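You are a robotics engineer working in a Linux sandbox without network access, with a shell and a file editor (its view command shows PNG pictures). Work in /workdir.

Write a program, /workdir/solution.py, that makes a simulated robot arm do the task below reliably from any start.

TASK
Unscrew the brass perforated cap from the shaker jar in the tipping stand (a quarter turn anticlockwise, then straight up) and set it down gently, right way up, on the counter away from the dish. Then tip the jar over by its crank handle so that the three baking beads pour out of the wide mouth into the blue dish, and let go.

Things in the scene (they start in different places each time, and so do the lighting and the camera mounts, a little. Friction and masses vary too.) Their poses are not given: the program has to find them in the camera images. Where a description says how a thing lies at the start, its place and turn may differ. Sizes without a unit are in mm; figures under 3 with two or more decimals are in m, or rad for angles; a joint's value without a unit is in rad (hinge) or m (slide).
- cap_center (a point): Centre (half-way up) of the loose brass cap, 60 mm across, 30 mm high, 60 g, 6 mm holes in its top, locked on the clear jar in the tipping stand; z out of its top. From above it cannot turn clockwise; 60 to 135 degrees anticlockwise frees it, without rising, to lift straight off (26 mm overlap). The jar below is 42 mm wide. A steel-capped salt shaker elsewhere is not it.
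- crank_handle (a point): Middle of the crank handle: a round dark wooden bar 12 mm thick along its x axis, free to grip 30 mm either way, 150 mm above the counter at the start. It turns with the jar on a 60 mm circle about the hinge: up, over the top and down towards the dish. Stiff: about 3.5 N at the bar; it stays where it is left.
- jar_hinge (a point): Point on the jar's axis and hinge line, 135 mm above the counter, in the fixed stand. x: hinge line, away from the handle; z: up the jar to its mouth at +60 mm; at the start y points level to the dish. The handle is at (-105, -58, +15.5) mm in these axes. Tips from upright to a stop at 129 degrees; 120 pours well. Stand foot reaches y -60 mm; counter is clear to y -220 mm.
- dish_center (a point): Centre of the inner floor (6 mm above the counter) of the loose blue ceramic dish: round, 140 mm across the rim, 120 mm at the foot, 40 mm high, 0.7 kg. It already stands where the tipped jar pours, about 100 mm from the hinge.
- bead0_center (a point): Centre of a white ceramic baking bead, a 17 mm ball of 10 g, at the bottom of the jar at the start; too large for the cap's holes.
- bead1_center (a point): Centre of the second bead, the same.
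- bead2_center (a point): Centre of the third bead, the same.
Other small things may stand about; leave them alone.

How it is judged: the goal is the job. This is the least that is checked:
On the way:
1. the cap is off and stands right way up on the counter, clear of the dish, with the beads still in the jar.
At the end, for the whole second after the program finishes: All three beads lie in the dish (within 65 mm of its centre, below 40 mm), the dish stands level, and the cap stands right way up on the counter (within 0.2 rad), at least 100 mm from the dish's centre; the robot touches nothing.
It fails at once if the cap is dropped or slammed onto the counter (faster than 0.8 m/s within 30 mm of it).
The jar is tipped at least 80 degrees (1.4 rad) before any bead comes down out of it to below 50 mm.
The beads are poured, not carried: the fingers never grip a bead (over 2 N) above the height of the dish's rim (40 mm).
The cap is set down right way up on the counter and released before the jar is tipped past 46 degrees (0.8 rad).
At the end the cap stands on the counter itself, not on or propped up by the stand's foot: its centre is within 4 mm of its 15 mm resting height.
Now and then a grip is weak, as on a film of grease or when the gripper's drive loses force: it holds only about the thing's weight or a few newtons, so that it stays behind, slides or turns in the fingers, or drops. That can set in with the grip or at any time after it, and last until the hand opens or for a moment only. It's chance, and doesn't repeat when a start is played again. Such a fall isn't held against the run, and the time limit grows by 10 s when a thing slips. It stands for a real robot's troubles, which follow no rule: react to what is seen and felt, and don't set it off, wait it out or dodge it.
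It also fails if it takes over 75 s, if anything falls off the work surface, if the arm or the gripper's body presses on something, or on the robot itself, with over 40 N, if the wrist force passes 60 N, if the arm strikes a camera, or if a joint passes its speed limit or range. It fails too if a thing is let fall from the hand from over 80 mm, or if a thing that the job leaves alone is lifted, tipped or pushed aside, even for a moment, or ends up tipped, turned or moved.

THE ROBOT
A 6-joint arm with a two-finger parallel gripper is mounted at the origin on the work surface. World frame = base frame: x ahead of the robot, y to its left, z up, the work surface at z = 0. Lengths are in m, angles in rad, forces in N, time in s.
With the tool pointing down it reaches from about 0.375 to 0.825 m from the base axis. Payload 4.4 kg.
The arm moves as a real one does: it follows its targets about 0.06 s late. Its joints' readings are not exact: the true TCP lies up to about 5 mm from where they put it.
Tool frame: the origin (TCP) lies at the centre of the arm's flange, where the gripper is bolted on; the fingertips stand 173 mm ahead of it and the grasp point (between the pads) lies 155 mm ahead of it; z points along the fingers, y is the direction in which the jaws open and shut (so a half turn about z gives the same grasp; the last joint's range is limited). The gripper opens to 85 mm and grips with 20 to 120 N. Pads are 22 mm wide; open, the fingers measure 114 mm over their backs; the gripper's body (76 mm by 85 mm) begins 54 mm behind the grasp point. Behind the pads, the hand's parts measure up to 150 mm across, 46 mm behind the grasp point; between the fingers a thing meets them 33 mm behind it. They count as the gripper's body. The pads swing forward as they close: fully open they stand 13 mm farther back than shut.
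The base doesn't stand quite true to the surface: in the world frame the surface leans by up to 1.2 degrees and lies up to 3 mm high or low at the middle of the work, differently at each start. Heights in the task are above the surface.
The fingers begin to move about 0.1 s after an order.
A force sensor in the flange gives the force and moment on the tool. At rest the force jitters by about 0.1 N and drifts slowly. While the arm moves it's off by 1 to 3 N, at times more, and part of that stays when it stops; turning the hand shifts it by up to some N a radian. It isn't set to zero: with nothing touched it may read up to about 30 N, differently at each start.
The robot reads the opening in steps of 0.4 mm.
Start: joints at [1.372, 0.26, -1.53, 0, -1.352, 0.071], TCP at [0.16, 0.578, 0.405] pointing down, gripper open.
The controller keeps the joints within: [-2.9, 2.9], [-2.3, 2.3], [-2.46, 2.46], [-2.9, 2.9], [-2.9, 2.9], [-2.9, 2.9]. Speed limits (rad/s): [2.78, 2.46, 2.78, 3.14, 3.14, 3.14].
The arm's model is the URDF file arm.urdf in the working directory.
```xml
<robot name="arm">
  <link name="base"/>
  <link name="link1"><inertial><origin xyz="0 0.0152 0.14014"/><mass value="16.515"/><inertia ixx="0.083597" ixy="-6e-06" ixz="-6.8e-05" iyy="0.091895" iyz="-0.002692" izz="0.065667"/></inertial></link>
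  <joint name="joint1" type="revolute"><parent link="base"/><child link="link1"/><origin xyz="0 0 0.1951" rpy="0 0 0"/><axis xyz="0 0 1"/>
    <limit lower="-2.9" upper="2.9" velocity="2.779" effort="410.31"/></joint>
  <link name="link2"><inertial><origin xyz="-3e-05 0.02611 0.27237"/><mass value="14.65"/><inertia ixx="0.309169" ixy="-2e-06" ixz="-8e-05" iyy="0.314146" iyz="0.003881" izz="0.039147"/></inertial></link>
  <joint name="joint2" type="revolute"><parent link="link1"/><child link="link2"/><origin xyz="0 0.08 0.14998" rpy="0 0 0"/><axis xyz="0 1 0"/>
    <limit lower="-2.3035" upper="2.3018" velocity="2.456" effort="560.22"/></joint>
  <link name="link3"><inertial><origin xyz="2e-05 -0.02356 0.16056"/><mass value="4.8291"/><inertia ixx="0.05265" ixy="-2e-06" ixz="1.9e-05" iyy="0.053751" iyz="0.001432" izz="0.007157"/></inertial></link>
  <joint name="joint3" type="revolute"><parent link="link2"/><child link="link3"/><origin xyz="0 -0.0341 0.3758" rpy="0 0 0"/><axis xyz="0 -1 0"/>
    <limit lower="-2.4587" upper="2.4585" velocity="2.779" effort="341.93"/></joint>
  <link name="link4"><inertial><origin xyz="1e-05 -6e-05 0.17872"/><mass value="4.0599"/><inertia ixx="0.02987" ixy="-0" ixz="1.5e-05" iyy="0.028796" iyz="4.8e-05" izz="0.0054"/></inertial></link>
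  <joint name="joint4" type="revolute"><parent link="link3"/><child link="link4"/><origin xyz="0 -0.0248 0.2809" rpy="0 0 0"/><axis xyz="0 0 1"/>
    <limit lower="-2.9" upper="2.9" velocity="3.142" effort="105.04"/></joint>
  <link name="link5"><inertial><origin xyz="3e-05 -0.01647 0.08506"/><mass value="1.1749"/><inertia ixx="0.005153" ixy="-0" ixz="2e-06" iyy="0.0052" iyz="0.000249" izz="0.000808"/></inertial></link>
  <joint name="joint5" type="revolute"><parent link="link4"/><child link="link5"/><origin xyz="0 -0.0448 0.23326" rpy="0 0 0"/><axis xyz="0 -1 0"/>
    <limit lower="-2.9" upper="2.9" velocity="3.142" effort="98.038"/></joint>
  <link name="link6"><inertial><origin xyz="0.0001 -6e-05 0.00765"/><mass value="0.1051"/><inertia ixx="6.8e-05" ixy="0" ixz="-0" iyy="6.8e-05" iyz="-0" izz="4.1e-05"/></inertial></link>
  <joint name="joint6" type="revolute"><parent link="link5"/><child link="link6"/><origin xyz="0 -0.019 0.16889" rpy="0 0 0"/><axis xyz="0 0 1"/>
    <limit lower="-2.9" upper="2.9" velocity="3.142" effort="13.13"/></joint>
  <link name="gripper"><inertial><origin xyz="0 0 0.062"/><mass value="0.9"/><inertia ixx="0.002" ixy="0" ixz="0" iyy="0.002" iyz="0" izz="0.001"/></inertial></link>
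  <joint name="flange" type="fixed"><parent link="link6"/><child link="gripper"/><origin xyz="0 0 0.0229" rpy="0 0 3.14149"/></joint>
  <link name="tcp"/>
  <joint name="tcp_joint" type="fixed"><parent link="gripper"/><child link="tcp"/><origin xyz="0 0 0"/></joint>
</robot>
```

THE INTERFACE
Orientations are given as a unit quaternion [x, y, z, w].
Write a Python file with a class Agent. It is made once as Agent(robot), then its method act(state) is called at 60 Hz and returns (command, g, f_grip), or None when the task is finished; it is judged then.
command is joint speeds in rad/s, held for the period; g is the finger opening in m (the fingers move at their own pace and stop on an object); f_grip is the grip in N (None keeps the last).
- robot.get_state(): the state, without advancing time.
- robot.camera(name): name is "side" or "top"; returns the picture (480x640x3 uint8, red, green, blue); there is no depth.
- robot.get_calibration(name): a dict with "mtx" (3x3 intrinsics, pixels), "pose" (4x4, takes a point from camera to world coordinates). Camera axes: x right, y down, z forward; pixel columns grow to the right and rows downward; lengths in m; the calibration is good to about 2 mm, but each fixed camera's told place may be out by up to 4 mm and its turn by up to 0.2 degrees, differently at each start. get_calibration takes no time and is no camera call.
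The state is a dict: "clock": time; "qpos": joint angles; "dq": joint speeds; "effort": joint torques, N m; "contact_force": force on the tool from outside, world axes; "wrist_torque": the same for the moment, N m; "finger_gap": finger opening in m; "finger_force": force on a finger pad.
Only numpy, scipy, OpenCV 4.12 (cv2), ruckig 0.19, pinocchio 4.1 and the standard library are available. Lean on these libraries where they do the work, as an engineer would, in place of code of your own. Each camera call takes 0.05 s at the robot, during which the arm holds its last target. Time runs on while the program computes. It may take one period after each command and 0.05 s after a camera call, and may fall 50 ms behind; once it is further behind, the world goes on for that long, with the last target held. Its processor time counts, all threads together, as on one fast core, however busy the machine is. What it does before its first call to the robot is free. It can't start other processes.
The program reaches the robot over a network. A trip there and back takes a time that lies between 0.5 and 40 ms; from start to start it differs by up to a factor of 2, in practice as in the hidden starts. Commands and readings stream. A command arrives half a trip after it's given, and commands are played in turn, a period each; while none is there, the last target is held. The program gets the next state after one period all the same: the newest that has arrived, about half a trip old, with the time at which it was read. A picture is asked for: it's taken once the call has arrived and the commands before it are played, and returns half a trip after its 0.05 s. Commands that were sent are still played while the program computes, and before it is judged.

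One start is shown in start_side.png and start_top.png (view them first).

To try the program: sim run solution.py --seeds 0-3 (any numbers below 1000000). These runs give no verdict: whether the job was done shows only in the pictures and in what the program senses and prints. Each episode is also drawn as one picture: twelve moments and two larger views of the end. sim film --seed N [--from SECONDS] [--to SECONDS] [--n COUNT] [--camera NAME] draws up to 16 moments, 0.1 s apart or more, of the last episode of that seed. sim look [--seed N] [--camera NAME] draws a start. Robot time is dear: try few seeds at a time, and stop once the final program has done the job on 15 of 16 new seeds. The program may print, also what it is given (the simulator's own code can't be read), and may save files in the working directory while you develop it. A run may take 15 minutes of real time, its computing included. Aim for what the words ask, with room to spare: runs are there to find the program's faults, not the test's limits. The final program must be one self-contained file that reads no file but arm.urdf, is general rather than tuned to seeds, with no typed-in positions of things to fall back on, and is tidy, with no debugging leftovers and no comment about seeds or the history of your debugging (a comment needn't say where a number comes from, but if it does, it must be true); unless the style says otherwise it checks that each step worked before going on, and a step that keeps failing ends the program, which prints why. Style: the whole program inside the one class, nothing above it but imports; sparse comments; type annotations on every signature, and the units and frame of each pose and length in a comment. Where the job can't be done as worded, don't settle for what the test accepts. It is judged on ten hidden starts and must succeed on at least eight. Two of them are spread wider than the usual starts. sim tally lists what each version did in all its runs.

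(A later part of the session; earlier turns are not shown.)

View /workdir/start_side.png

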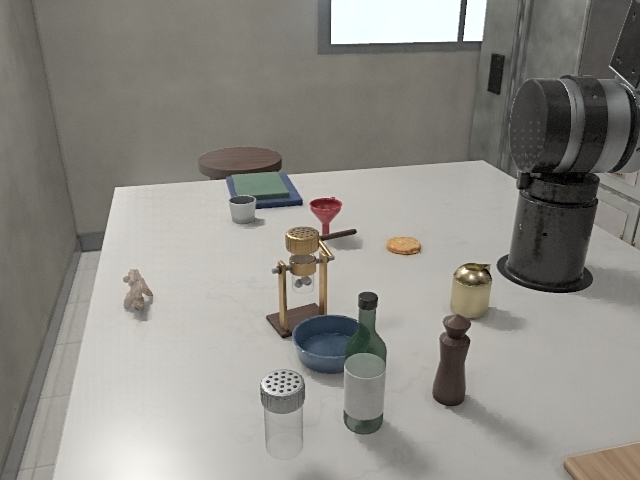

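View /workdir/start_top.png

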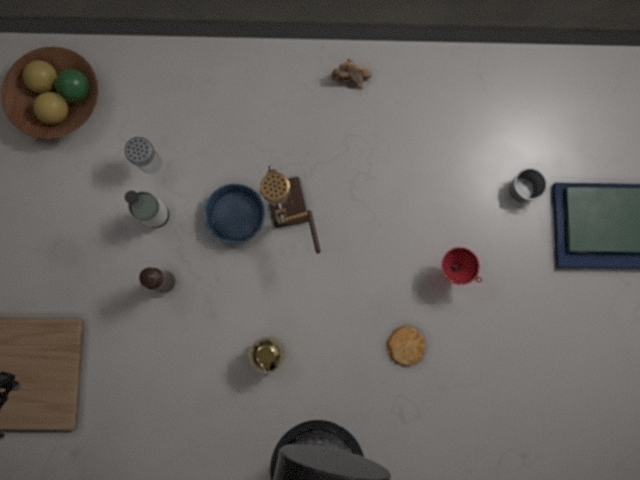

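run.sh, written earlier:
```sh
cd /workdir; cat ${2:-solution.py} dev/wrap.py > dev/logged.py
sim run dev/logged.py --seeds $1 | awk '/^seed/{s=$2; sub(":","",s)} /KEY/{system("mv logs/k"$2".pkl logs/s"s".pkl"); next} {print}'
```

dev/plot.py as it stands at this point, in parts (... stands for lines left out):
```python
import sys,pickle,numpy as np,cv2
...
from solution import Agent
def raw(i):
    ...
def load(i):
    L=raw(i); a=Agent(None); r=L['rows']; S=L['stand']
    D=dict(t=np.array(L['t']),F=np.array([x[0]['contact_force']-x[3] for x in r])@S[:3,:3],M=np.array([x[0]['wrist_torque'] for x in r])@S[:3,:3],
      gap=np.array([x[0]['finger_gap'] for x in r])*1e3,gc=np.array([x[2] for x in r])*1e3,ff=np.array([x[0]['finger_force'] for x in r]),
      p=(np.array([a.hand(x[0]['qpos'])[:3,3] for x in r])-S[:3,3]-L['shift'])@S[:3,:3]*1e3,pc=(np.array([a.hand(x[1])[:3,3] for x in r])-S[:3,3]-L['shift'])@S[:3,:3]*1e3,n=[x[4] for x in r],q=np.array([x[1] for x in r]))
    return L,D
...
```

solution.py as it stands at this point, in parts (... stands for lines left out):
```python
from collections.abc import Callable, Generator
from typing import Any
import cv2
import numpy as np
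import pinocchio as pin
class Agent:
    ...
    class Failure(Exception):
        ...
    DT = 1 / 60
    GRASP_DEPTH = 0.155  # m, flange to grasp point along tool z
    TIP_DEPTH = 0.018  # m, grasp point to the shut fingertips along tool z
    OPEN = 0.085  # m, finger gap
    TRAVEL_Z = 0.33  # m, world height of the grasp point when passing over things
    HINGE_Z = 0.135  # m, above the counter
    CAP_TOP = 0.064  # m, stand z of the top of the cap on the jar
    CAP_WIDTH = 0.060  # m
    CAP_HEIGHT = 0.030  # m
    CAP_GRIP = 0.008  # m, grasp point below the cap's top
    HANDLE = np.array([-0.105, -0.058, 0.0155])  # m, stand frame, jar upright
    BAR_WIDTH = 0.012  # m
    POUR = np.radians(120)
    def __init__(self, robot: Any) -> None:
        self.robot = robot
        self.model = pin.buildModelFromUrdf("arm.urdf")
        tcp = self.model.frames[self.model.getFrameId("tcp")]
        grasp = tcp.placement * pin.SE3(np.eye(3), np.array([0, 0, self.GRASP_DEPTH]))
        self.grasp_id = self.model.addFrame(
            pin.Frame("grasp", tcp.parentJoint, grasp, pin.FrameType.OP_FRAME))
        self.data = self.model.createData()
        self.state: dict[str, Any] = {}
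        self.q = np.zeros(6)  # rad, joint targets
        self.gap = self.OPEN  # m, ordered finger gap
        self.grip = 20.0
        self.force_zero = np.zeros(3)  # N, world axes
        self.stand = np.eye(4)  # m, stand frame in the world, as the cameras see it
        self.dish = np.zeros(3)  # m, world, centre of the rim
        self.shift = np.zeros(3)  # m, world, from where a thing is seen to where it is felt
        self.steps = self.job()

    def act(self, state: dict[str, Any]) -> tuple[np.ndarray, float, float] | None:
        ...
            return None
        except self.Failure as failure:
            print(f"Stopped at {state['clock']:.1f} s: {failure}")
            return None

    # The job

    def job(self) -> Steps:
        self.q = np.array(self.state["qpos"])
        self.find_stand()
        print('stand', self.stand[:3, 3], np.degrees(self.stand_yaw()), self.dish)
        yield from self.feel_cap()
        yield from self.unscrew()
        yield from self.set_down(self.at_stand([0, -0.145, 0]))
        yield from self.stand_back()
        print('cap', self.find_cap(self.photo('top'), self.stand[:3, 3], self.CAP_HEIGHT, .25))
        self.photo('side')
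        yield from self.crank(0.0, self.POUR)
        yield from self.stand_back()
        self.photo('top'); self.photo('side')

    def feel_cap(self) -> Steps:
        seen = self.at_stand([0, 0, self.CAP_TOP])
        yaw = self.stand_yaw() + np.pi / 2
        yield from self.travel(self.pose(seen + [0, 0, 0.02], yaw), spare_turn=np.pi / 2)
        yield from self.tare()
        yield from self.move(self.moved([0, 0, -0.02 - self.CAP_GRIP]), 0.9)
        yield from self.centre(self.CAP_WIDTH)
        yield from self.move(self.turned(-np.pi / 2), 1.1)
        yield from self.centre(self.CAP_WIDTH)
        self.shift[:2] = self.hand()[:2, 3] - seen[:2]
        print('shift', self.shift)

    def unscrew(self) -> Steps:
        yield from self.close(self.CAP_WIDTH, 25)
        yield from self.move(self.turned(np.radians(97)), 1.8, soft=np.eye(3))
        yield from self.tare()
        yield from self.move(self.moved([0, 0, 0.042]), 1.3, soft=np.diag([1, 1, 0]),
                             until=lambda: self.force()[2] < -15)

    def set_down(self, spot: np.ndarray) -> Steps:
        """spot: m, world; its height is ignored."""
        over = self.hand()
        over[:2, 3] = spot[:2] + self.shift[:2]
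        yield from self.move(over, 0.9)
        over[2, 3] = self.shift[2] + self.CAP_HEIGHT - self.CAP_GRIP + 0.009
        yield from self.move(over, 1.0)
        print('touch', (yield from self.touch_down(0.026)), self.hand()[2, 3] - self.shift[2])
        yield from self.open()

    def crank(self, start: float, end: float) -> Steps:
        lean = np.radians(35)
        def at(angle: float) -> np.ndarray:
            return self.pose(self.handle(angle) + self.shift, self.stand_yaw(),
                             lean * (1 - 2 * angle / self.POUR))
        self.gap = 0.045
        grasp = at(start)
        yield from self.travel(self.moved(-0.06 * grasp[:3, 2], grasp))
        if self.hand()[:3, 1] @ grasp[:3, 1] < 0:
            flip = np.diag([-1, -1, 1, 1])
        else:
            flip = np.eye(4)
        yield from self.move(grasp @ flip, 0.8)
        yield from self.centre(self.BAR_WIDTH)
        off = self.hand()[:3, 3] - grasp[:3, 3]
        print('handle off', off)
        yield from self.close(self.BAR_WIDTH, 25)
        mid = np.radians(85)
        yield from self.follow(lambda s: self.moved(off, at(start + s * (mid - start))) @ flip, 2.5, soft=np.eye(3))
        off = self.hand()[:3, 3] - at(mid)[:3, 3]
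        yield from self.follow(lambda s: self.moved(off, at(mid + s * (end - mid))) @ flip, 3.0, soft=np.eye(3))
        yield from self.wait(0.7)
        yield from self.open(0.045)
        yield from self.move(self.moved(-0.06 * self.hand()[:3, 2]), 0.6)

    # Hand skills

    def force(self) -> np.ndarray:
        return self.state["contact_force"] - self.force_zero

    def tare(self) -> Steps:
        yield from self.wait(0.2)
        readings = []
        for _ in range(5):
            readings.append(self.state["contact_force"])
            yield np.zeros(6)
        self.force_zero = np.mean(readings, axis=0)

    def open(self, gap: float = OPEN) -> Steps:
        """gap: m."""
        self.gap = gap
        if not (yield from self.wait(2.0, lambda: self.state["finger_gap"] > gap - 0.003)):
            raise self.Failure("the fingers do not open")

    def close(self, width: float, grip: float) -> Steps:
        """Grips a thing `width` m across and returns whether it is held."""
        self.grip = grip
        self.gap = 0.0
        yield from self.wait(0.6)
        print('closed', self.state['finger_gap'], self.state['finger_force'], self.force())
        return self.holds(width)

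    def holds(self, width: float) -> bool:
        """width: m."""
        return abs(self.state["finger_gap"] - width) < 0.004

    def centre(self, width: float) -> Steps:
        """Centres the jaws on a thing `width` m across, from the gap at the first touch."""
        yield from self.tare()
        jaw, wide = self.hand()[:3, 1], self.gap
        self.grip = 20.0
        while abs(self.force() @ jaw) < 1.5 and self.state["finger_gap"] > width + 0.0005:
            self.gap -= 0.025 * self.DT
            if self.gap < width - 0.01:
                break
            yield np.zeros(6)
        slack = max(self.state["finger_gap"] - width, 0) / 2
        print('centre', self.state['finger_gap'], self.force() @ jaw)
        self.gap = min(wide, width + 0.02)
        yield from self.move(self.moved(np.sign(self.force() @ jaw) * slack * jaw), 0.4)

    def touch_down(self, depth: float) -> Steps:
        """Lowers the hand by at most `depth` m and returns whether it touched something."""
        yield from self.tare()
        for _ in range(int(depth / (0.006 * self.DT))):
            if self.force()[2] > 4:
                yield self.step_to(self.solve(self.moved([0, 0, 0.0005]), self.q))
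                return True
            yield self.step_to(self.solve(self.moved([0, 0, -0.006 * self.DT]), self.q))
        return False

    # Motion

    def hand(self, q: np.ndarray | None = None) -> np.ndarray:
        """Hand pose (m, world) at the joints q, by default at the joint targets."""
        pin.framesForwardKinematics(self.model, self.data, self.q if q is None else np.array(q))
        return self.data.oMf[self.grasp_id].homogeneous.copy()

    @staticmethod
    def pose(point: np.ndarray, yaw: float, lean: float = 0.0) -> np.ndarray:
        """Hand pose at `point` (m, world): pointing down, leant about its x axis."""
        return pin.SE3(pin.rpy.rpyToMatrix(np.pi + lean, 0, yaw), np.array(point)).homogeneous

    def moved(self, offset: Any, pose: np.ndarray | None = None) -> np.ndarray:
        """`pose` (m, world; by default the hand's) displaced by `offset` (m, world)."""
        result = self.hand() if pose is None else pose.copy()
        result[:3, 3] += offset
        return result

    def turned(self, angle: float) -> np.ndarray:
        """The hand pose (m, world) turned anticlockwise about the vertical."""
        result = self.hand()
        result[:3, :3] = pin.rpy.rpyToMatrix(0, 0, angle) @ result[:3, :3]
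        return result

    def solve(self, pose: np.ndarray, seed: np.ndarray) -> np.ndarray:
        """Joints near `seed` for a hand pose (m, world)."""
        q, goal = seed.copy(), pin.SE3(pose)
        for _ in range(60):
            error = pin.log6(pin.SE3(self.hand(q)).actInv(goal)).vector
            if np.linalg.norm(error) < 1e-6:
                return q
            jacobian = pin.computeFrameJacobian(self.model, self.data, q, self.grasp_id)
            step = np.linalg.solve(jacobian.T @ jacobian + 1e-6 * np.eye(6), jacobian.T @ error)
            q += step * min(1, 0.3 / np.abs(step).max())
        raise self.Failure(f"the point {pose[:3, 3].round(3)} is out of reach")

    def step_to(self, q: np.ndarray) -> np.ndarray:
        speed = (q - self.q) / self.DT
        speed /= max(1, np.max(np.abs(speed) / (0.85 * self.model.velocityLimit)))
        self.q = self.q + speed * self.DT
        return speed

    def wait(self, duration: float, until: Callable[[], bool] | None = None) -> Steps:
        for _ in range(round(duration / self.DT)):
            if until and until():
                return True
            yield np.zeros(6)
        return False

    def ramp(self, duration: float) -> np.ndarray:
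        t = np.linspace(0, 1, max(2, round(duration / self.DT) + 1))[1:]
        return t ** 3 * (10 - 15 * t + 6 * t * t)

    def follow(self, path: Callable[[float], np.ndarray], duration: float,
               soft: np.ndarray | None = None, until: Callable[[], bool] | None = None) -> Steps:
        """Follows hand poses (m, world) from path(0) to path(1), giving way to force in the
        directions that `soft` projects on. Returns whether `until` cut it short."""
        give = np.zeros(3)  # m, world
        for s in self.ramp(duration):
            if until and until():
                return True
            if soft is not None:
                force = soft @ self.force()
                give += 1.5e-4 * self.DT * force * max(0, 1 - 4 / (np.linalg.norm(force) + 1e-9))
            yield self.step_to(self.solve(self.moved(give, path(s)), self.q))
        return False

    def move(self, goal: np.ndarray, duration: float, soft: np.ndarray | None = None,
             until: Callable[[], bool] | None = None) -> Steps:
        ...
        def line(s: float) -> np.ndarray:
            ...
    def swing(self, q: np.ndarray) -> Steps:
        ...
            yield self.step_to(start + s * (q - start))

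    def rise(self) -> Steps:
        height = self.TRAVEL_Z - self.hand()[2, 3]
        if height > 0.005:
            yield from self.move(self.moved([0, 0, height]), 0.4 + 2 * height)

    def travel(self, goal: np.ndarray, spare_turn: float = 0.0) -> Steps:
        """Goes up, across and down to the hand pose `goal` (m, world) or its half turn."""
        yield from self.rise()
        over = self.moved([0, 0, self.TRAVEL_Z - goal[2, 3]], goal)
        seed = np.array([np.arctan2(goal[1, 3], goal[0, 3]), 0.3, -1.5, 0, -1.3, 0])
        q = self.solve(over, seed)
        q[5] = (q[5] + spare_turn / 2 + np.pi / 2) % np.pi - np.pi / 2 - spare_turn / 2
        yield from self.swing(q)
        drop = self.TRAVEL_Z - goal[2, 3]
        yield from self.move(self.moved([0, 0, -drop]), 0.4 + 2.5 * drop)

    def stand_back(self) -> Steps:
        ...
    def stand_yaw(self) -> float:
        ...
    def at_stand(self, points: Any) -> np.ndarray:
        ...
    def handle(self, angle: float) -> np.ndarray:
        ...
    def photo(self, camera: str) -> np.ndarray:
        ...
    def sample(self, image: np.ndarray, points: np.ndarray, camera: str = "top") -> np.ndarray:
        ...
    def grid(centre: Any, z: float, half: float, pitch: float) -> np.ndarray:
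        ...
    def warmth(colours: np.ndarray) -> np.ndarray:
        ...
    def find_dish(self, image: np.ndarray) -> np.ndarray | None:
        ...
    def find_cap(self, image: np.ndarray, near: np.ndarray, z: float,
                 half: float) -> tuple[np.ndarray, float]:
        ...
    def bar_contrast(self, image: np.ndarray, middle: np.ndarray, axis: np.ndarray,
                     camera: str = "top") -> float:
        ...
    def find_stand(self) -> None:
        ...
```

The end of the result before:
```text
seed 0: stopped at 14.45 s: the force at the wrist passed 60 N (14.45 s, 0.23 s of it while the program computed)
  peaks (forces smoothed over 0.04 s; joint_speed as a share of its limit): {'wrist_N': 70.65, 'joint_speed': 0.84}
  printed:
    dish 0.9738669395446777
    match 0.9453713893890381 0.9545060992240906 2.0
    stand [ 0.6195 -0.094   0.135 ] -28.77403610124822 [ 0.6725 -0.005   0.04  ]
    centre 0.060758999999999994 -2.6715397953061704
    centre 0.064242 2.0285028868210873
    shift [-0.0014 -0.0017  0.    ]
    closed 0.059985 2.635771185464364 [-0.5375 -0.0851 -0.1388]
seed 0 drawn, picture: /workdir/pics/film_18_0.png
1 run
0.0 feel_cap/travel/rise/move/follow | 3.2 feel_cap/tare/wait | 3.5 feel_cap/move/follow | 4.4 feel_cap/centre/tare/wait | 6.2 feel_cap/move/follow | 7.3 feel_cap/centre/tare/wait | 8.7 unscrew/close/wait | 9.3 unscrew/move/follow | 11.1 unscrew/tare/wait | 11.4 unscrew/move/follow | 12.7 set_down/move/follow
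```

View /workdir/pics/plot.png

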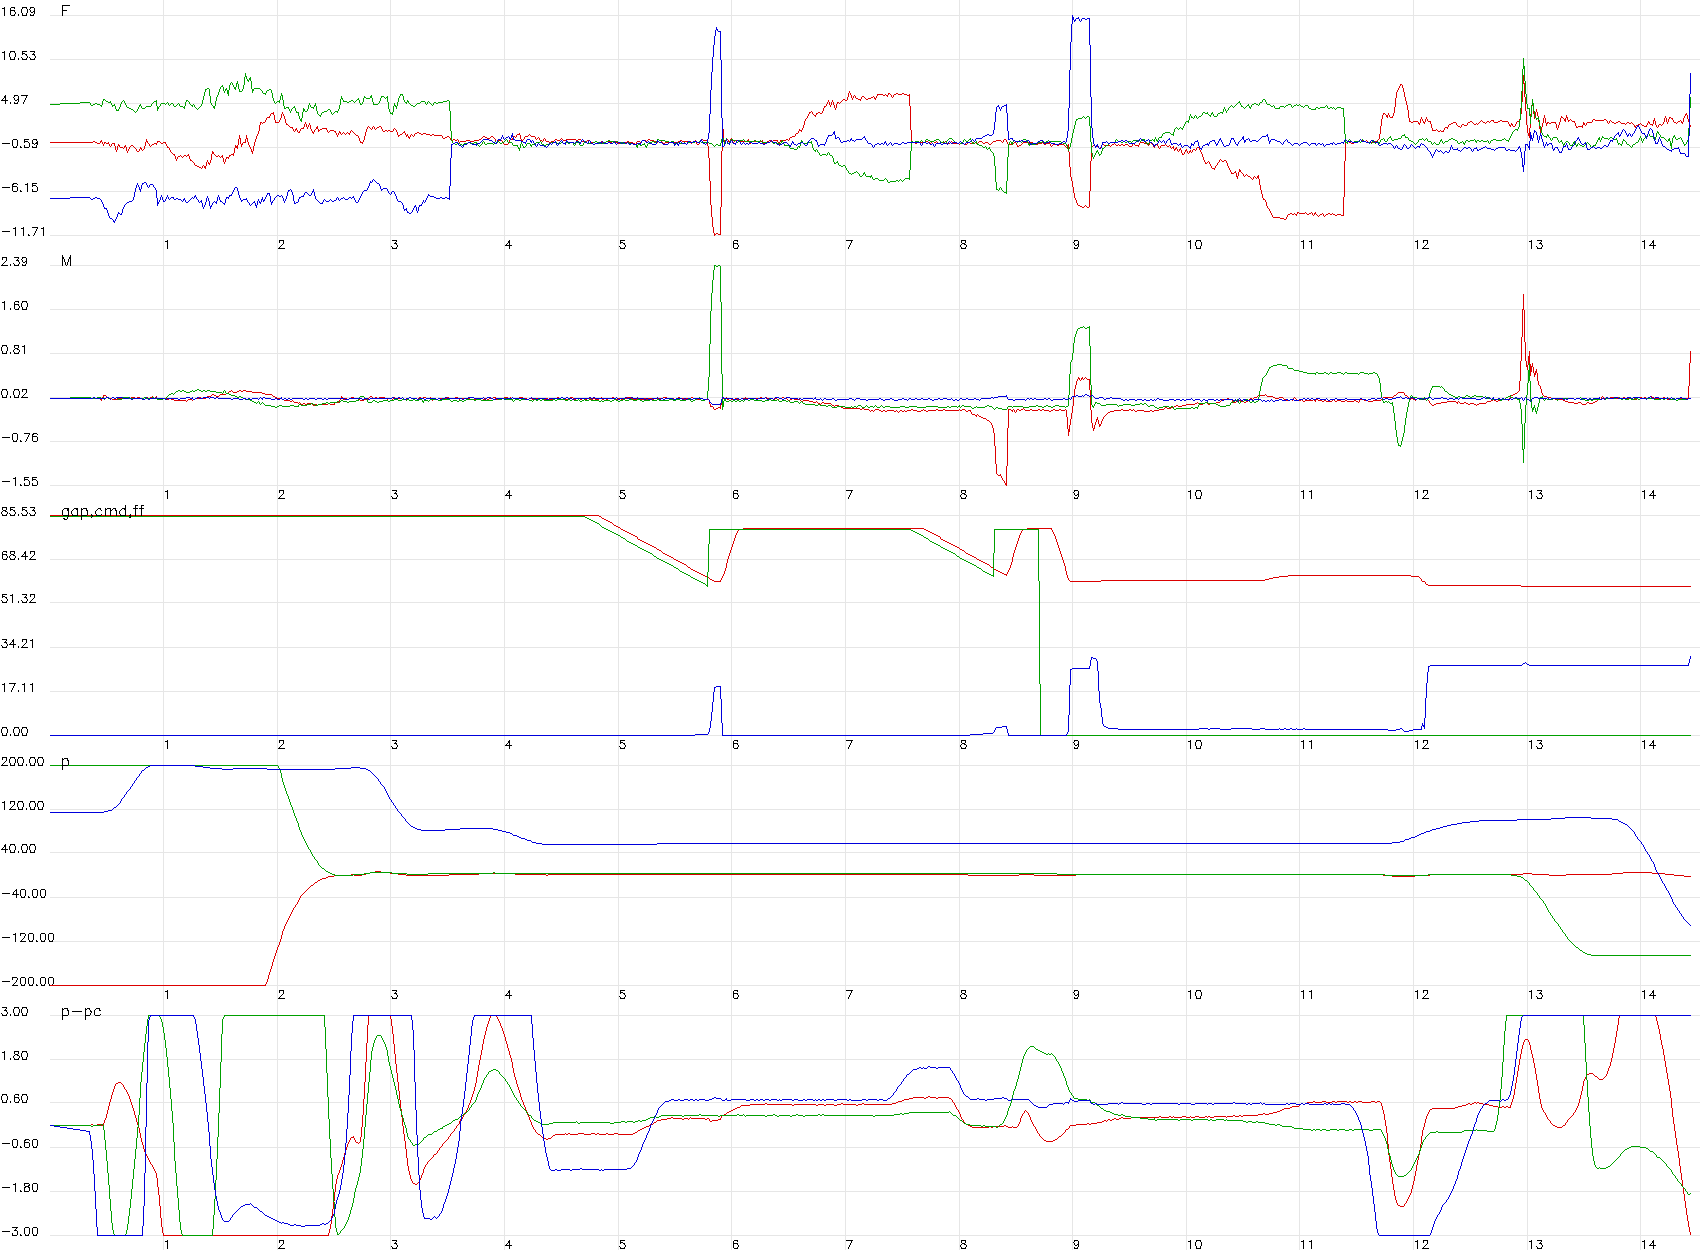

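```bash
cd /workdir; sim film --seed 0 --from 11.5 --to 14.5 --n 12 --camera side; python3 - <<'E'
import sys; sys.path.insert(0,'dev')
from plot import *
np.set_printoptions(precision=2,suppress=True,linewidth=200)
L,D=load(0)
for a,b,st in((5.7,5.95,1),(8.0,8.5,2),(11.5,12.3,3),(14.3,14.5,1)):
  for i in np.nonzero((D['t']>a)&(D['t']<b))[0][::st]: print('%.3f'%D['t'][i],D['F'][i],D['M'][i],'%.1f %.1f %.1f'%(D['gap'][i],D['gc'][i],D['ff'][i]),D['p'][i],D['pc'][i])
  print()
q=np.array([r[0]['qpos'] for r in L['rows']])
for t in (3.5,4.8,5.6,7.7,8.2,11.3): i=np.searchsorted(D['t'],t); print(t,(q[i]-D['q'][i])*1e3)
E
```

View /workdir/pics/film_18_0.png

```text
picture: /workdir/pics/part_1_0.png
5.717 [-0.13  0.15 -0.06] [ 0.15 -0.04 -0.04] 62.7 59.6 0.2 [ 0.54  2.4  56.69] [ 0.38  2.12 56.  ]
5.733 [0.35 0.04 0.32] [ 0.16 -0.1  -0.04] 62.3 59.2 0.1 [ 0.55  2.38 56.69] [ 0.38  2.12 56.  ]
5.750 [ 0.25 -0.   -0.09] [ 0.14 -0.1  -0.07] 61.9 58.8 0.1 [ 0.56  2.38 56.7 ] [ 0.38  2.12 56.  ]
5.767 [ 0.21  0.03 -0.24] [ 0.15 -0.09 -0.06] 61.5 58.3 0.1 [ 0.54  2.38 56.68] [ 0.38  2.12 56.  ]
5.783 [ 0.24 -0.06  0.02] [ 0.14 -0.08 -0.05] 61.1 57.9 0.1 [ 0.55  2.37 56.68] [ 0.38  2.12 56.  ]
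5.800 [-2.67 -0.12  1.6 ] [ 0.12  0.45 -0.08] 60.8 80.0 1.3 [ 0.53  2.37 56.69] [ 0.38  2.12 56.  ]
5.817 [-7.13 -0.14  5.42] [ 0.02  1.34 -0.11] 60.4 80.0 3.6 [ 0.48  2.38 56.68] [ 0.38  2.12 56.  ]
5.833 [-10.25  -0.27  10.  ] [ 0.01  1.98 -0.15] 60.0 80.0 10.8 [ 0.49  2.37 56.72] [ 0.37  2.12 56.  ]
5.850 [-11.71  -0.56  13.18] [-0.04  2.32 -0.15] 59.6 80.0 18.6 [ 0.49  2.38 56.75] [ 0.37  2.12 56.  ]
5.867 [-11.57  -0.29  14.51] [-0.02  2.29 -0.15] 59.6 80.0 18.7 [ 0.48  2.37 56.72] [ 0.35  2.12 56.  ]
5.883 [-11.59  -0.41  13.96] [-0.    2.31 -0.15] 59.6 80.0 18.7 [ 0.48  2.36 56.73] [ 0.34  2.12 56.  ]
5.900 [-11.65  -0.39  14.01] [-0.02  2.29 -0.15] 59.6 80.0 18.7 [ 0.48  2.38 56.73] [ 0.32  2.12 56.  ]
5.917 [ 2.38  0.71 -0.5 ] [ 0.2  -0.27 -0.04] 61.1 80.0 0.0 [ 0.56  2.37 56.66] [ 0.3   2.12 56.  ]
5.933 [-0.39 -0.09 -0.4 ] [ 0.14 -0.06 -0.05] 63.1 80.0 0.0 [ 0.56  2.37 56.68] [ 0.27  2.12 56.  ]

8.017 [-0.1  -0.18  0.1 ] [-0.05 -0.22 -0.06] 72.0 68.8 0.0 [ 0.25  2.23 57.04] [-0.    2.12 56.  ]
8.050 [-0.22  0.38 -0.26] [-0.04 -0.22 -0.06] 71.2 67.9 0.0 [ 0.08  2.16 56.84] [-0.    2.12 56.  ]
8.083 [-0.02  0.26 -0.06] [-0.05 -0.22 -0.07] 70.0 67.1 0.0 [-0.    2.13 56.75] [-0.    2.12 56.  ]
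8.117 [-0.13 -0.21  0.34] [-0.13 -0.26 -0.06] 69.3 66.3 0.3 [-0.06  2.11 56.7 ] [-0.    2.12 56.  ]
8.150 [-0.12  0.05  0.47] [-0.15 -0.22 -0.07] 68.5 65.4 0.2 [-0.06  2.11 56.7 ] [-0.    2.12 56.  ]
8.183 [ 0.05 -0.35  0.47] [-0.16 -0.24 -0.08] 67.7 64.6 0.3 [-0.06  2.11 56.69] [-0.    2.12 56.  ]
8.217 [-0.13 -0.68  0.75] [-0.2  -0.23 -0.06] 67.0 63.8 0.4 [-0.06  2.1  56.7 ] [-0.    2.12 56.  ]
8.250 [-0.05 -0.89  0.96] [-0.23 -0.2  -0.05] 66.2 62.9 0.5 [-0.06  2.09 56.71] [-0.    2.12 56.  ]
8.283 [-0.18 -1.13  0.88] [-0.3  -0.22 -0.04] 65.0 62.1 0.7 [-0.06  2.08 56.7 ] [-0.    2.12 56.  ]
8.317 [ 0.09 -2.03  1.83] [-0.51 -0.27 -0.03] 64.2 80.0 1.2 [-0.04  2.07 56.72] [-0.    2.12 56.  ]
8.350 [ 0.19 -6.12  4.69] [-1.22 -0.25 -0.01] 63.5 80.0 3.0 [-0.04  2.04 56.72] [-0.    2.09 56.  ]
8.383 [-0.03 -6.1   4.49] [-1.29 -0.27 -0.01] 62.7 80.0 3.1 [-0.03  2.03 56.74] [-0.    1.98 56.  ]
8.417 [ 0.26 -6.45  4.75] [-1.39 -0.26  0.  ] 61.9 80.0 3.3 [-0.05  2.03 56.71] [-0.   1.8 56. ]
8.450 [-0.22  0.11  0.51] [-0.04 -0.22 -0.07] 65.4 80.0 0.0 [-0.07  2.09 56.68] [-0.    1.54 56.  ]
8.483 [-0.15  0.26  0.19] [-0.04 -0.22 -0.08] 70.0 80.0 0.0 [-0.07  2.12 56.69] [-0.    1.23 56.  ]

11.517 [0.05 0.1  0.14] [ 0.09  0.36 -0.06] 61.9 0.0 2.3 [ 0.19  0.16 56.57] [-0.44  0.28 56.39]
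11.567 [0.09 0.15 0.07] [ 0.13  0.37 -0.06] 61.9 0.0 2.3 [ 0.18  0.14 56.57] [-0.44  0.28 56.95]
11.617 [-0.03  0.01 -0.14] [ 0.11  0.37 -0.07] 61.9 0.0 2.3 [ 0.18  0.13 56.56] [-0.44  0.28 57.83]
11.667 [ 0.09 -0.18 -0.02] [ 0.12  0.38 -0.07] 61.9 0.0 2.3 [ 0.18  0.14 56.57] [-0.44  0.28 59.06]
11.717 [ 2.6   0.34 -0.29] [ 0.15 -0.03 -0.03] 61.9 0.0 2.2 [ 0.14  0.12 56.77] [-0.44  0.28 60.64]
11.767 [ 3.12  0.18 -0.25] [ 0.17 -0.14 -0.05] 61.9 0.0 2.0 [-0.76 -0.29 57.31] [-0.44  0.28 62.57]
11.817 [ 3.1   0.28 -0.34] [ 0.18 -0.14 -0.05] 61.9 0.0 1.8 [-1.95 -0.82 58.26] [-0.44  0.28 64.82]
11.867 [ 6.63  0.52 -0.76] [ 0.26 -0.91 -0.03] 61.9 0.0 2.3 [-2.62 -1.12 59.85] [-0.43  0.28 67.34]
11.917 [ 6.17  1.03 -0.23] [ 0.25 -0.64 -0.05] 61.9 0.0 1.5 [-2.59 -1.1  62.57] [-0.41  0.28 70.09]
11.967 [ 2.58  0.26 -0.72] [ 0.14 -0.09 -0.06] 61.9 0.0 1.6 [-2.36 -0.99 66.25] [-0.4   0.28 73.  ]
12.017 [ 2.57 -0.26 -0.75] [ 0.12 -0.06 -0.06] 61.5 0.0 2.1 [-1.73 -0.72 70.39] [-0.4   0.28 76.  ]
12.067 [ 3.11  0.34 -0.13] [ 0.15 -0.08 -0.04] 60.4 0.0 2.1 [-0.85 -0.31 74.57] [-0.4   0.28 79.02]
12.117 [ 3.13  0.48 -0.67] [ 0.16 -0.11 -0.05] 58.4 0.0 18.0 [-0.21 -0.03 78.53] [-0.4   0.28 82.  ]
12.167 [ 1.44 -0.31 -1.93] [ 0.04  0.14 -0.06] 58.0 0.0 27.0 [ 0.05  0.08 82.05] [-0.4   0.28 84.86]
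12.217 [ 1.38 -0.24 -1.13] [ 0.07  0.14 -0.04] 58.0 0.0 27.0 [ 0.04  0.07 85.09] [-0.4   0.28 87.54]
12.267 [ 1.41 -0.21 -1.38] [ 0.08  0.11 -0.05] 58.0 0.0 27.0 [ 0.06  0.08 87.79] [-0.4   0.28 89.97]

14.317 [ 2.32  0.31 -0.74] [ 0.15 -0.1  -0.05] 57.7 0.0 26.9 [  -0.45 -146.45  -59.02] [  -0.   -145.    -79.38]
14.333 [ 2.66  0.49 -0.67] [ 0.16 -0.09 -0.05] 57.7 0.0 26.9 [  -0.82 -146.53  -64.66] [  -0.   -145.    -83.09]
14.350 [ 2.81  0.67 -1.44] [ 0.17 -0.09 -0.03] 57.7 0.0 26.9 [  -1.22 -146.61  -70.06] [  -0.   -145.    -86.48]
14.367 [ 2.34  0.17 -1.44] [ 0.14 -0.09 -0.05] 57.7 0.0 26.9 [  -1.61 -146.67  -75.19] [  -0.   -145.    -89.55]
14.383 [ 3.27 -0.37 -1.45] [ 0.15 -0.09 -0.05] 57.7 0.0 26.9 [  -1.99 -146.74  -80.01] [  -0.  -145.   -92.3]
14.400 [ 3.6  -0.19 -1.77] [ 0.16 -0.08 -0.06] 57.7 0.0 26.9 [  -2.36 -146.81  -84.53] [  -0.   -145.    -94.72]
14.417 [ 2.81  0.54 -1.79] [ 0.17 -0.08 -0.06] 57.7 0.0 26.9 [  -2.73 -146.88  -88.73] [  -0.   -145.    -96.83]
14.433 [2.04 5.62 8.71] [ 1.01 -0.06 -0.05] 57.7 0.0 30.4 [  -3.   -146.88  -92.49] [  -0.   -145.    -98.62]

3.5 [ 0.22  4.12  1.4   0.08 -1.45  0.19]
4.8 [ 0.22  2.08  0.17  0.07  0.08 -0.46]
5.6 [ 0.21 -0.97  0.18  0.06  0.06 -0.43]
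7.7 [-0.02 -1.42  1.32  0.08 -0.2   0.06]
8.2 [-0.05 -1.46 -0.44  0.06 -0.21  0.05]
11.3 [-0.65 -0.45  0.61  0.08  0.52  0.  ]
```

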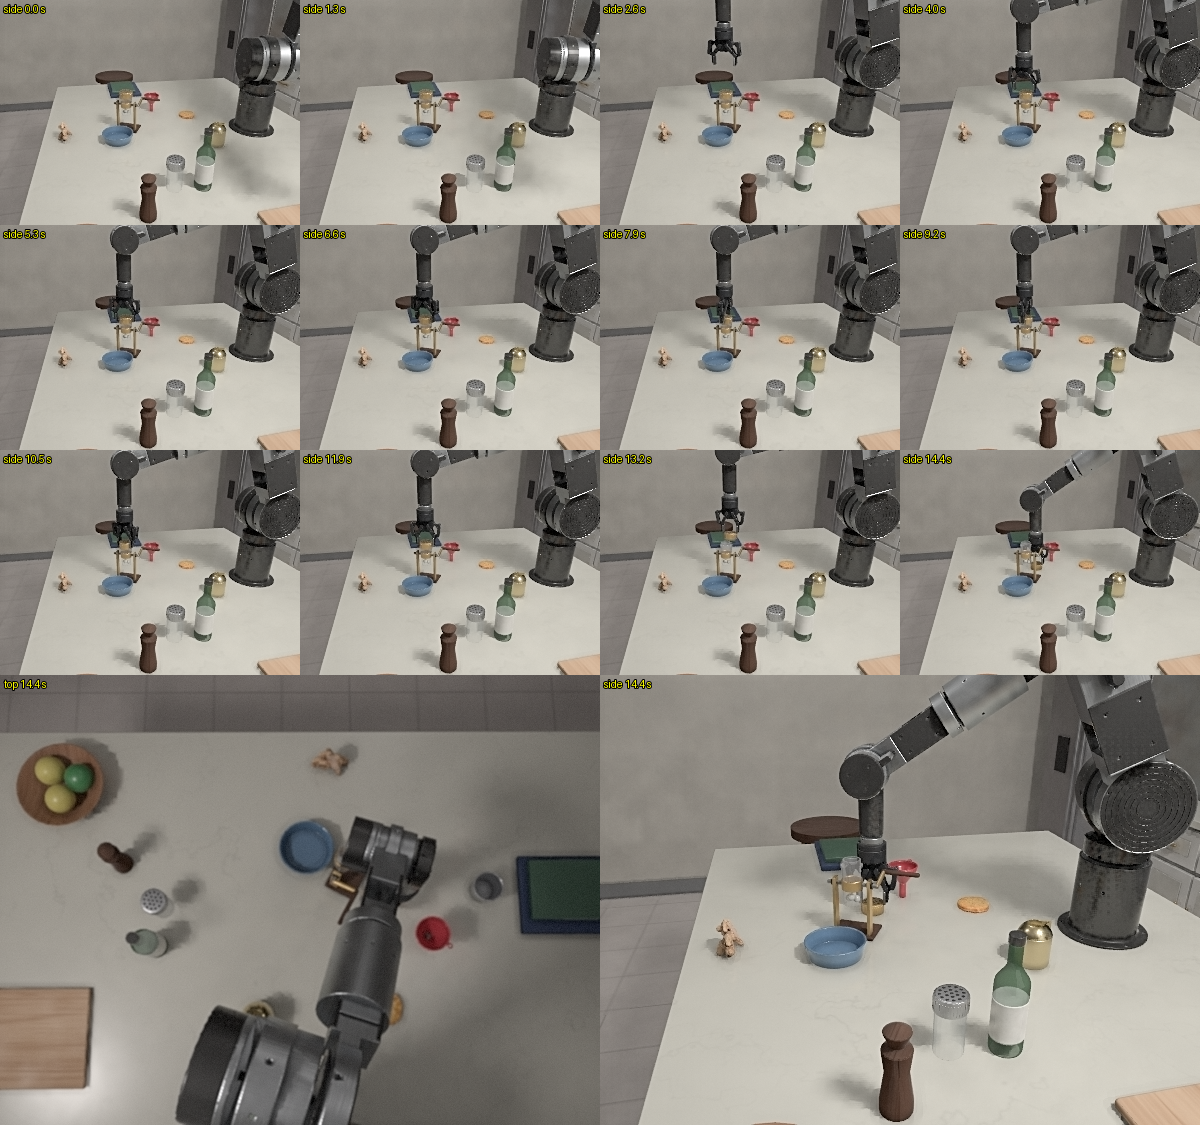

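```bash
cd /workdir; python3 - <<'E'
import sys; sys.path.insert(0,'dev')
from plot import *
np.set_printoptions(precision=2,suppress=True,linewidth=200)
L,D=load(0)
for i in np.nonzero((D['t']>5.3)&(D['t']<5.8))[0][::2]: print('%.3f'%D['t'][i],D['F'][i],D['M'][i],'%.1f %.1f %.3f'%(D['gap'][i],D['gc'][i],D['ff'][i]))
s=open('solution.py').read()
a=s.index("    # The job"); b=s.index("    # Motion")
s=s[:a]+'''    # The job

    def job(self) -> Steps:
        self.q = np.array(self.state["qpos"])
        self.find_stand()
        print('stand', self.stand[:3, 3], np.degrees(self.stand_yaw()), self.dish)
        if (yield from self.take_off_cap()):
            yield from self.set_down()
        yield from self.stand_back()
        print('cap', self.find_cap(self.photo('top'), self.stand[:3, 3], self.CAP_HEIGHT, .25))
        self.photo('side')
        yield from self.crank(0.0, self.POUR)
        yield from self.stand_back()
        self.photo('top'); self.photo('side')

    def reach_cap(self) -> Steps:
        """Puts the open fingers round the cap on the jar and centres them on it by touch."""
        seen = self.at_stand([0, 0, self.CAP_TOP - self.CAP_GRIP])
        self.gap = self.OPEN
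        yield from self.travel(self.pose(seen + self.shift + [0, 0, 0.03], self.stand_yaw() + np.pi / 2))
        yield from self.tare()
        if (yield from self.move(self.moved([0, 0, -0.03]), 1.2, until=lambda: self.force()[2] > 6)):
            yield from self.move(self.moved([0, 0, 0.02]), 0.3)
            return False
        yield from self.centre(self.CAP_WIDTH)
        yield from self.move(self.turned(-np.pi / 2), 1.3)
        yield from self.centre(self.CAP_WIDTH)
        self.shift[:2] = self.hand()[:2, 3] - seen[:2]
        print('shift', self.shift)
        return True

    def take_off_cap(self) -> Steps:
        """Returns whether the hand holds the cap above the jar."""
        if not (yield from self.reach_cap()):
            return False
        seat = self.hand()
        for _ in range(6):
            if not (yield from self.close(self.CAP_WIDTH)):
                print('bad grip')
            elif (yield from self.unscrew()):
                result = yield from self.lift_cap()
                if result is not None:
                    return result
            yield from self.open(0.078)
            yield from self.move(seat, 0.5 + 0.5 * np.linalg.norm(pin.log3(seat[:3, :3].T @ self.hand()[:3, :3])))
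        raise self.Failure("the cap does not come off the jar")

    def unscrew(self) -> Steps:
        """Makes the turn that is still due and returns whether the grip lasted."""
        if self.turn_due < 0.05:
            return True
        before = self.hand()
        slipped = yield from self.move(self.turned(self.turn_due), 0.5 + 0.8 * self.turn_due,
                                       soft=np.diag([1, 1, 0]), until=self.slipping)
        self.turn_due -= np.linalg.norm(pin.log3(before[:3, :3].T @ self.hand()[:3, :3]))
        print('turned', slipped, self.turn_due)
        return not slipped

    def lift_cap(self) -> Steps:
        """Returns whether the cap is in the hand, or None if it is back on its seat."""
        seat = self.hand()[2, 3]
        yield from self.tare()
        if (yield from self.creep(0.007, lambda: self.force()[2] < -7)):
            print('locked')
            self.turn_due = np.radians(70)
            return None
        if self.slipping():
            return None
        yield from self.move(self.moved([0, 0, seat + 0.06 - self.hand()[2, 3]]), 1.2,
                             soft=np.diag([1, 1, 0]))
        return self.holds(self.CAP_WIDTH)

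    def set_down(self) -> Steps:
        spot = self.at_stand([0, -0.145, self.CAP_HEIGHT - self.CAP_GRIP - self.HINGE_Z]) + self.shift
        lost = lambda: not self.holds(self.CAP_WIDTH)
        over = self.nearest(self.pose([*spot[:2], self.hand()[2, 3]], self.stand_yaw() + np.pi / 2))
        if (yield from self.move(over, 1.0, until=lost)):
            return
        over[2, 3] = spot[2] + 0.028
        if (yield from self.move(over, 1.0, until=lost)):
            return
        yield from self.tare()
        print('touch', (yield from self.creep(-0.038, lambda: self.force()[2] > 3)), self.hand()[2, 3] - spot[2])
        yield from self.open()

    def crank(self, start: float, end: float) -> Steps:
        lean = np.radians(35)
        def at(angle: float) -> np.ndarray:
            return self.nearest(self.pose(self.handle(angle) + self.shift, self.stand_yaw(),
                             lean * (1 - 2 * angle / self.POUR)))
        self.gap = 0.045
        grasp = at(start)
        yield from self.travel(self.moved(-0.06 * grasp[:3, 2], grasp))
        grasp = at(start)
        yield from self.move(grasp, 0.8)
        yield from self.centre(self.BAR_WIDTH)
        off = self.hand()[:3, 3] - grasp[:3, 3]
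        print('handle off', off)
        yield from self.close(self.BAR_WIDTH)
        mid = np.radians(85)
        yield from self.follow(lambda s: self.moved(off, at(start + s * (mid - start))), 2.5, soft=np.eye(3))
        off = self.hand()[:3, 3] - at(mid)[:3, 3]
        yield from self.follow(lambda s: self.moved(off, at(mid + s * (end - mid))), 3.0, soft=np.eye(3))
        print('off', off, self.hand()[:3, 3] - at(end)[:3, 3])
        yield from self.wait(0.7)
        yield from self.open(0.045)
        yield from self.move(self.moved(-0.06 * self.hand()[:3, 2]), 0.6)

    # Hand skills

    def force(self) -> np.ndarray:
        """Force on the hand since the last tare (N, world axes)."""
        return self.state["contact_force"] - self.hand()[:3, :3] @ self.force_zero

    def tare(self) -> Steps:
        yield from self.wait(0.2)
        readings = []
        for _ in range(5):
            readings.append([self.state["contact_force"], self.state["wrist_torque"]])
            yield np.zeros(6)
        self.force_zero, self.moment_zero = np.mean(readings, axis=0) @ self.hand()[:3, :3]

    def open(self, gap: float = OPEN) -> Steps:
        """gap: m."""
        self.gap = gap
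        if not (yield from self.wait(2.0, lambda: self.state["finger_gap"] > gap - 0.003)):
            raise self.Failure("the fingers do not open")

    def close(self, width: float) -> Steps:
        """Grips a thing `width` m across and returns whether it is held firmly."""
        self.gap = 0.0
        yield from self.wait(0.5)
        print('closed', self.state['finger_gap'], self.state['finger_force'], self.force())
        return self.holds(width) and not self.slipping()

    def holds(self, width: float) -> bool:
        """width: m."""
        return abs(self.state["finger_gap"] - width) < 0.006

    def slipping(self) -> bool:
        return self.state["finger_force"] < 0.4 * self.grip

    def centre(self, width: float) -> Steps:
        """Centres the jaws on a thing `width` m across, from the gap at the first touch."""
        yield from self.tare()
        axes = self.hand()[:3, :3]
        touches = []  # (gap in m, force along tool y); the moment shows that force most clearly
        while self.gap > width - 0.008:
            if self.state["finger_force"] > 0.05:
                moment = axes[:, 0] @ self.state["wrist_torque"] - self.moment_zero[0]
                touches.append((self.state["finger_gap"], -moment / self.GRASP_DEPTH))
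                if abs(touches[-1][1]) > 0.8 or self.state["finger_force"] > 1:
                    break
            self.gap -= 0.025 * self.DT
            yield np.zeros(6)
        self.gap = width + 0.018
        if touches:
            side = np.sign(sum(force for _, force in touches))
            slack = max(touches[0][0] - width, 0) / 2
            print('centre', np.array(touches)[[0,-1]].ravel(), len(touches), sum(force for _, force in touches))
            yield from self.move(self.moved(side * slack * axes[:, 1]), 0.4)
        return bool(touches)

    def creep(self, rise: float, until: Callable[[], bool]) -> Steps:
        """Moves slowly by `rise` m in world z. Backs off and returns True once `until` holds."""
        step = np.array([0, 0, np.sign(rise) * 0.009 * self.DT])
        for _ in range(round(rise / step[2])):
            if until():
                yield self.step_to(self.solve(self.moved(-6 * step), self.q))
                return True
            yield self.step_to(self.solve(self.moved(step), self.q))
        return False

'''+s[b:]
s=s.replace("self.force_zero = np.zeros(3)  # N, world axes","self.force_zero = np.zeros(3)  # N, tool axes\n        self.moment_zero = np.zeros(3)  # N m, tool axes\n        self.turn_due = np.radians(97)")
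s=s.replace("self.grip = 20.0\n","self.grip = 22.0\n")
s=s.replace('''    def solve(self''','''    def nearest(self, pose: np.ndarray) -> np.ndarray:
        """The hand pose (m, world) or its half turn, whichever is nearer to the hand's."""
        return pose if pose[:3, 1] @ self.hand()[:3, 1] > 0 else pose @ np.diag([-1, -1, 1, 1])

    def solve(self''')
s=s.replace(", spare_turn: float = 0.0","").replace("q[5] = (q[5] + spare_turn / 2 + np.pi / 2) % np.pi - np.pi / 2 - spare_turn / 2","q[5] = (q[5] + 2.0) % np.pi - 2.0")
s=s.replace("max(0, 1 - 4 /","max(0, 1 - 5 /")
open('solution.py','w').write(s)
s=open('dev/plot.py').read()
s=s.replace("x[0]['contact_force']-x[3]","x[0]['contact_force']-a.hand(x[1])[:3,:3]@x[3]")
open('dev/plot.py','w').write(s)
E
bash dev/run.sh 0; python3 dev/plot.py 0
```

View /workdir/pics/plot.png

```text
5.317 [ 0.11 -0.08 -0.32] [ 0.16 -0.11 -0.04] 72.8 69.6 0.000
5.350 [0.03 0.35 0.27] [ 0.16 -0.1  -0.03] 72.0 68.8 0.000
5.383 [0.13 0.28 0.04] [ 0.16 -0.1  -0.05] 71.2 67.9 0.000
5.417 [ 0.01  0.13 -0.26] [ 0.18 -0.1  -0.05] 70.0 67.1 0.000
5.450 [0.03 0.01 0.  ] [ 0.17 -0.1  -0.05] 69.3 66.3 0.000
5.483 [ 0.09  0.1  -0.08] [ 0.16 -0.11 -0.06] 68.5 65.4 0.000
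5.517 [ 0.   -0.18 -0.07] [ 0.16 -0.1  -0.04] 67.7 64.6 0.000
5.550 [ 0.2  -0.09  0.15] [ 0.17 -0.1  -0.05] 67.0 63.8 0.000
5.583 [ 0.14 -0.02 -0.13] [ 0.15 -0.11 -0.04] 66.2 62.9 0.000
5.617 [-0.01  0.01  0.09] [ 0.15 -0.09 -0.05] 65.0 62.1 0.000
5.650 [-0.09  0.02  0.02] [ 0.17 -0.12 -0.06] 64.2 61.3 0.000
5.683 [0.21 0.05 0.1 ] [ 0.16 -0.09 -0.05] 63.5 60.4 0.029
5.717 [-0.13  0.15 -0.06] [ 0.15 -0.04 -0.04] 62.7 59.6 0.215
5.750 [ 0.25 -0.   -0.09] [ 0.14 -0.1  -0.07] 61.9 58.8 0.131
5.783 [ 0.24 -0.06  0.02] [ 0.14 -0.08 -0.05] 61.1 57.9 0.147
seed 0: ran (44.01 s, 0.44 s of it while the program computed)
  peaks (forces smoothed over 0.04 s; joint_speed as a share of its limit): {'wrist_N': 26.16, 'joint_speed': 0.85}
  printed:
    dish 0.9738669395446777
    match 0.9453713893890381 0.9545060992240906 2.0
    stand [ 0.6195 -0.094   0.135 ] -28.77403610124822 [ 0.6725 -0.005   0.04  ]
    centre [ 0.0631 -0.4     0.0608 -2.9427] 6 -4.310701197610619
    centre [0.0704 1.1238 0.0704 1.1238] 1 1.1238263489619502
    shift [-0.0039 -0.0038  0.    ]
    closed 0.059598 28.591844531038078 [0.5093 2.9534 5.096 ]
    turned False 1.2212453270876722e-11
    locked
    closed 0.060371999999999995 21.546384394168854 [-0.0599  7.8745  8.0142]
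    turned True 0.010794929721191338
    closed 0.059598 24.672434931303833 [-0.9146  2.176   3.6628]
    touch True 0.000550396605942638
    cap (array([ 0.5515, -0.218 ,  0.03  ]), 0.92881178855896)
    centre [ 0.0155 -1.8533  0.0155 -1.8533] 1 -1.8533293865968956
    handle off [0.0007 0.0012 0.001 ]
    closed 0.011222999999999999 22.532243728637695 [0.9198 1.9756 8.7751]
    off [-0.0001  0.0013  0.0007] [-0.0002  0.0015  0.0009]
seed 0 drawn, picture: /workdir/pics/film_19_0.png
1 run
0.0 take_off_cap/reach_cap/travel/rise/move/follow | 8.9 take_off_cap/close/wait | 9.4 take_off_cap/unscrew/move/follow | 11.3 take_off_cap/lift_cap/tare/wait | 12.2 take_off_cap/open/wait | 12.4 take_off_cap/move/follow | 13.8 take_off_cap/close/wait | 14.3 take_off_cap/unscrew/move/follow | 15.6 take_off_cap/open/wait | 15.8 take_off_cap/move/follow | 16.9 take_off_cap/close/wait | 17.4 take_off_cap/lift_cap/tare/wait | 19.7 set_down/move/follow | 21.7 set_down/tare/wait | 22.0 set_down/creep | 25.2 set_down/open/wait | 25.4 stand_back/rise/move/follow | 26.5 stand_back/swing | 27.8 crank/travel/swing | 30.5 crank/move/follow | 31.3 crank/centre/tare/wait | 33.3 crank/close/wait | 33.8 crank/follow | 39.3 crank/wait | 40.0 crank/open/wait | 40.3 crank/move/follow | 40.9 stand_back/rise/move/follow | 41.5 stand_back/swing | 42.5
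```

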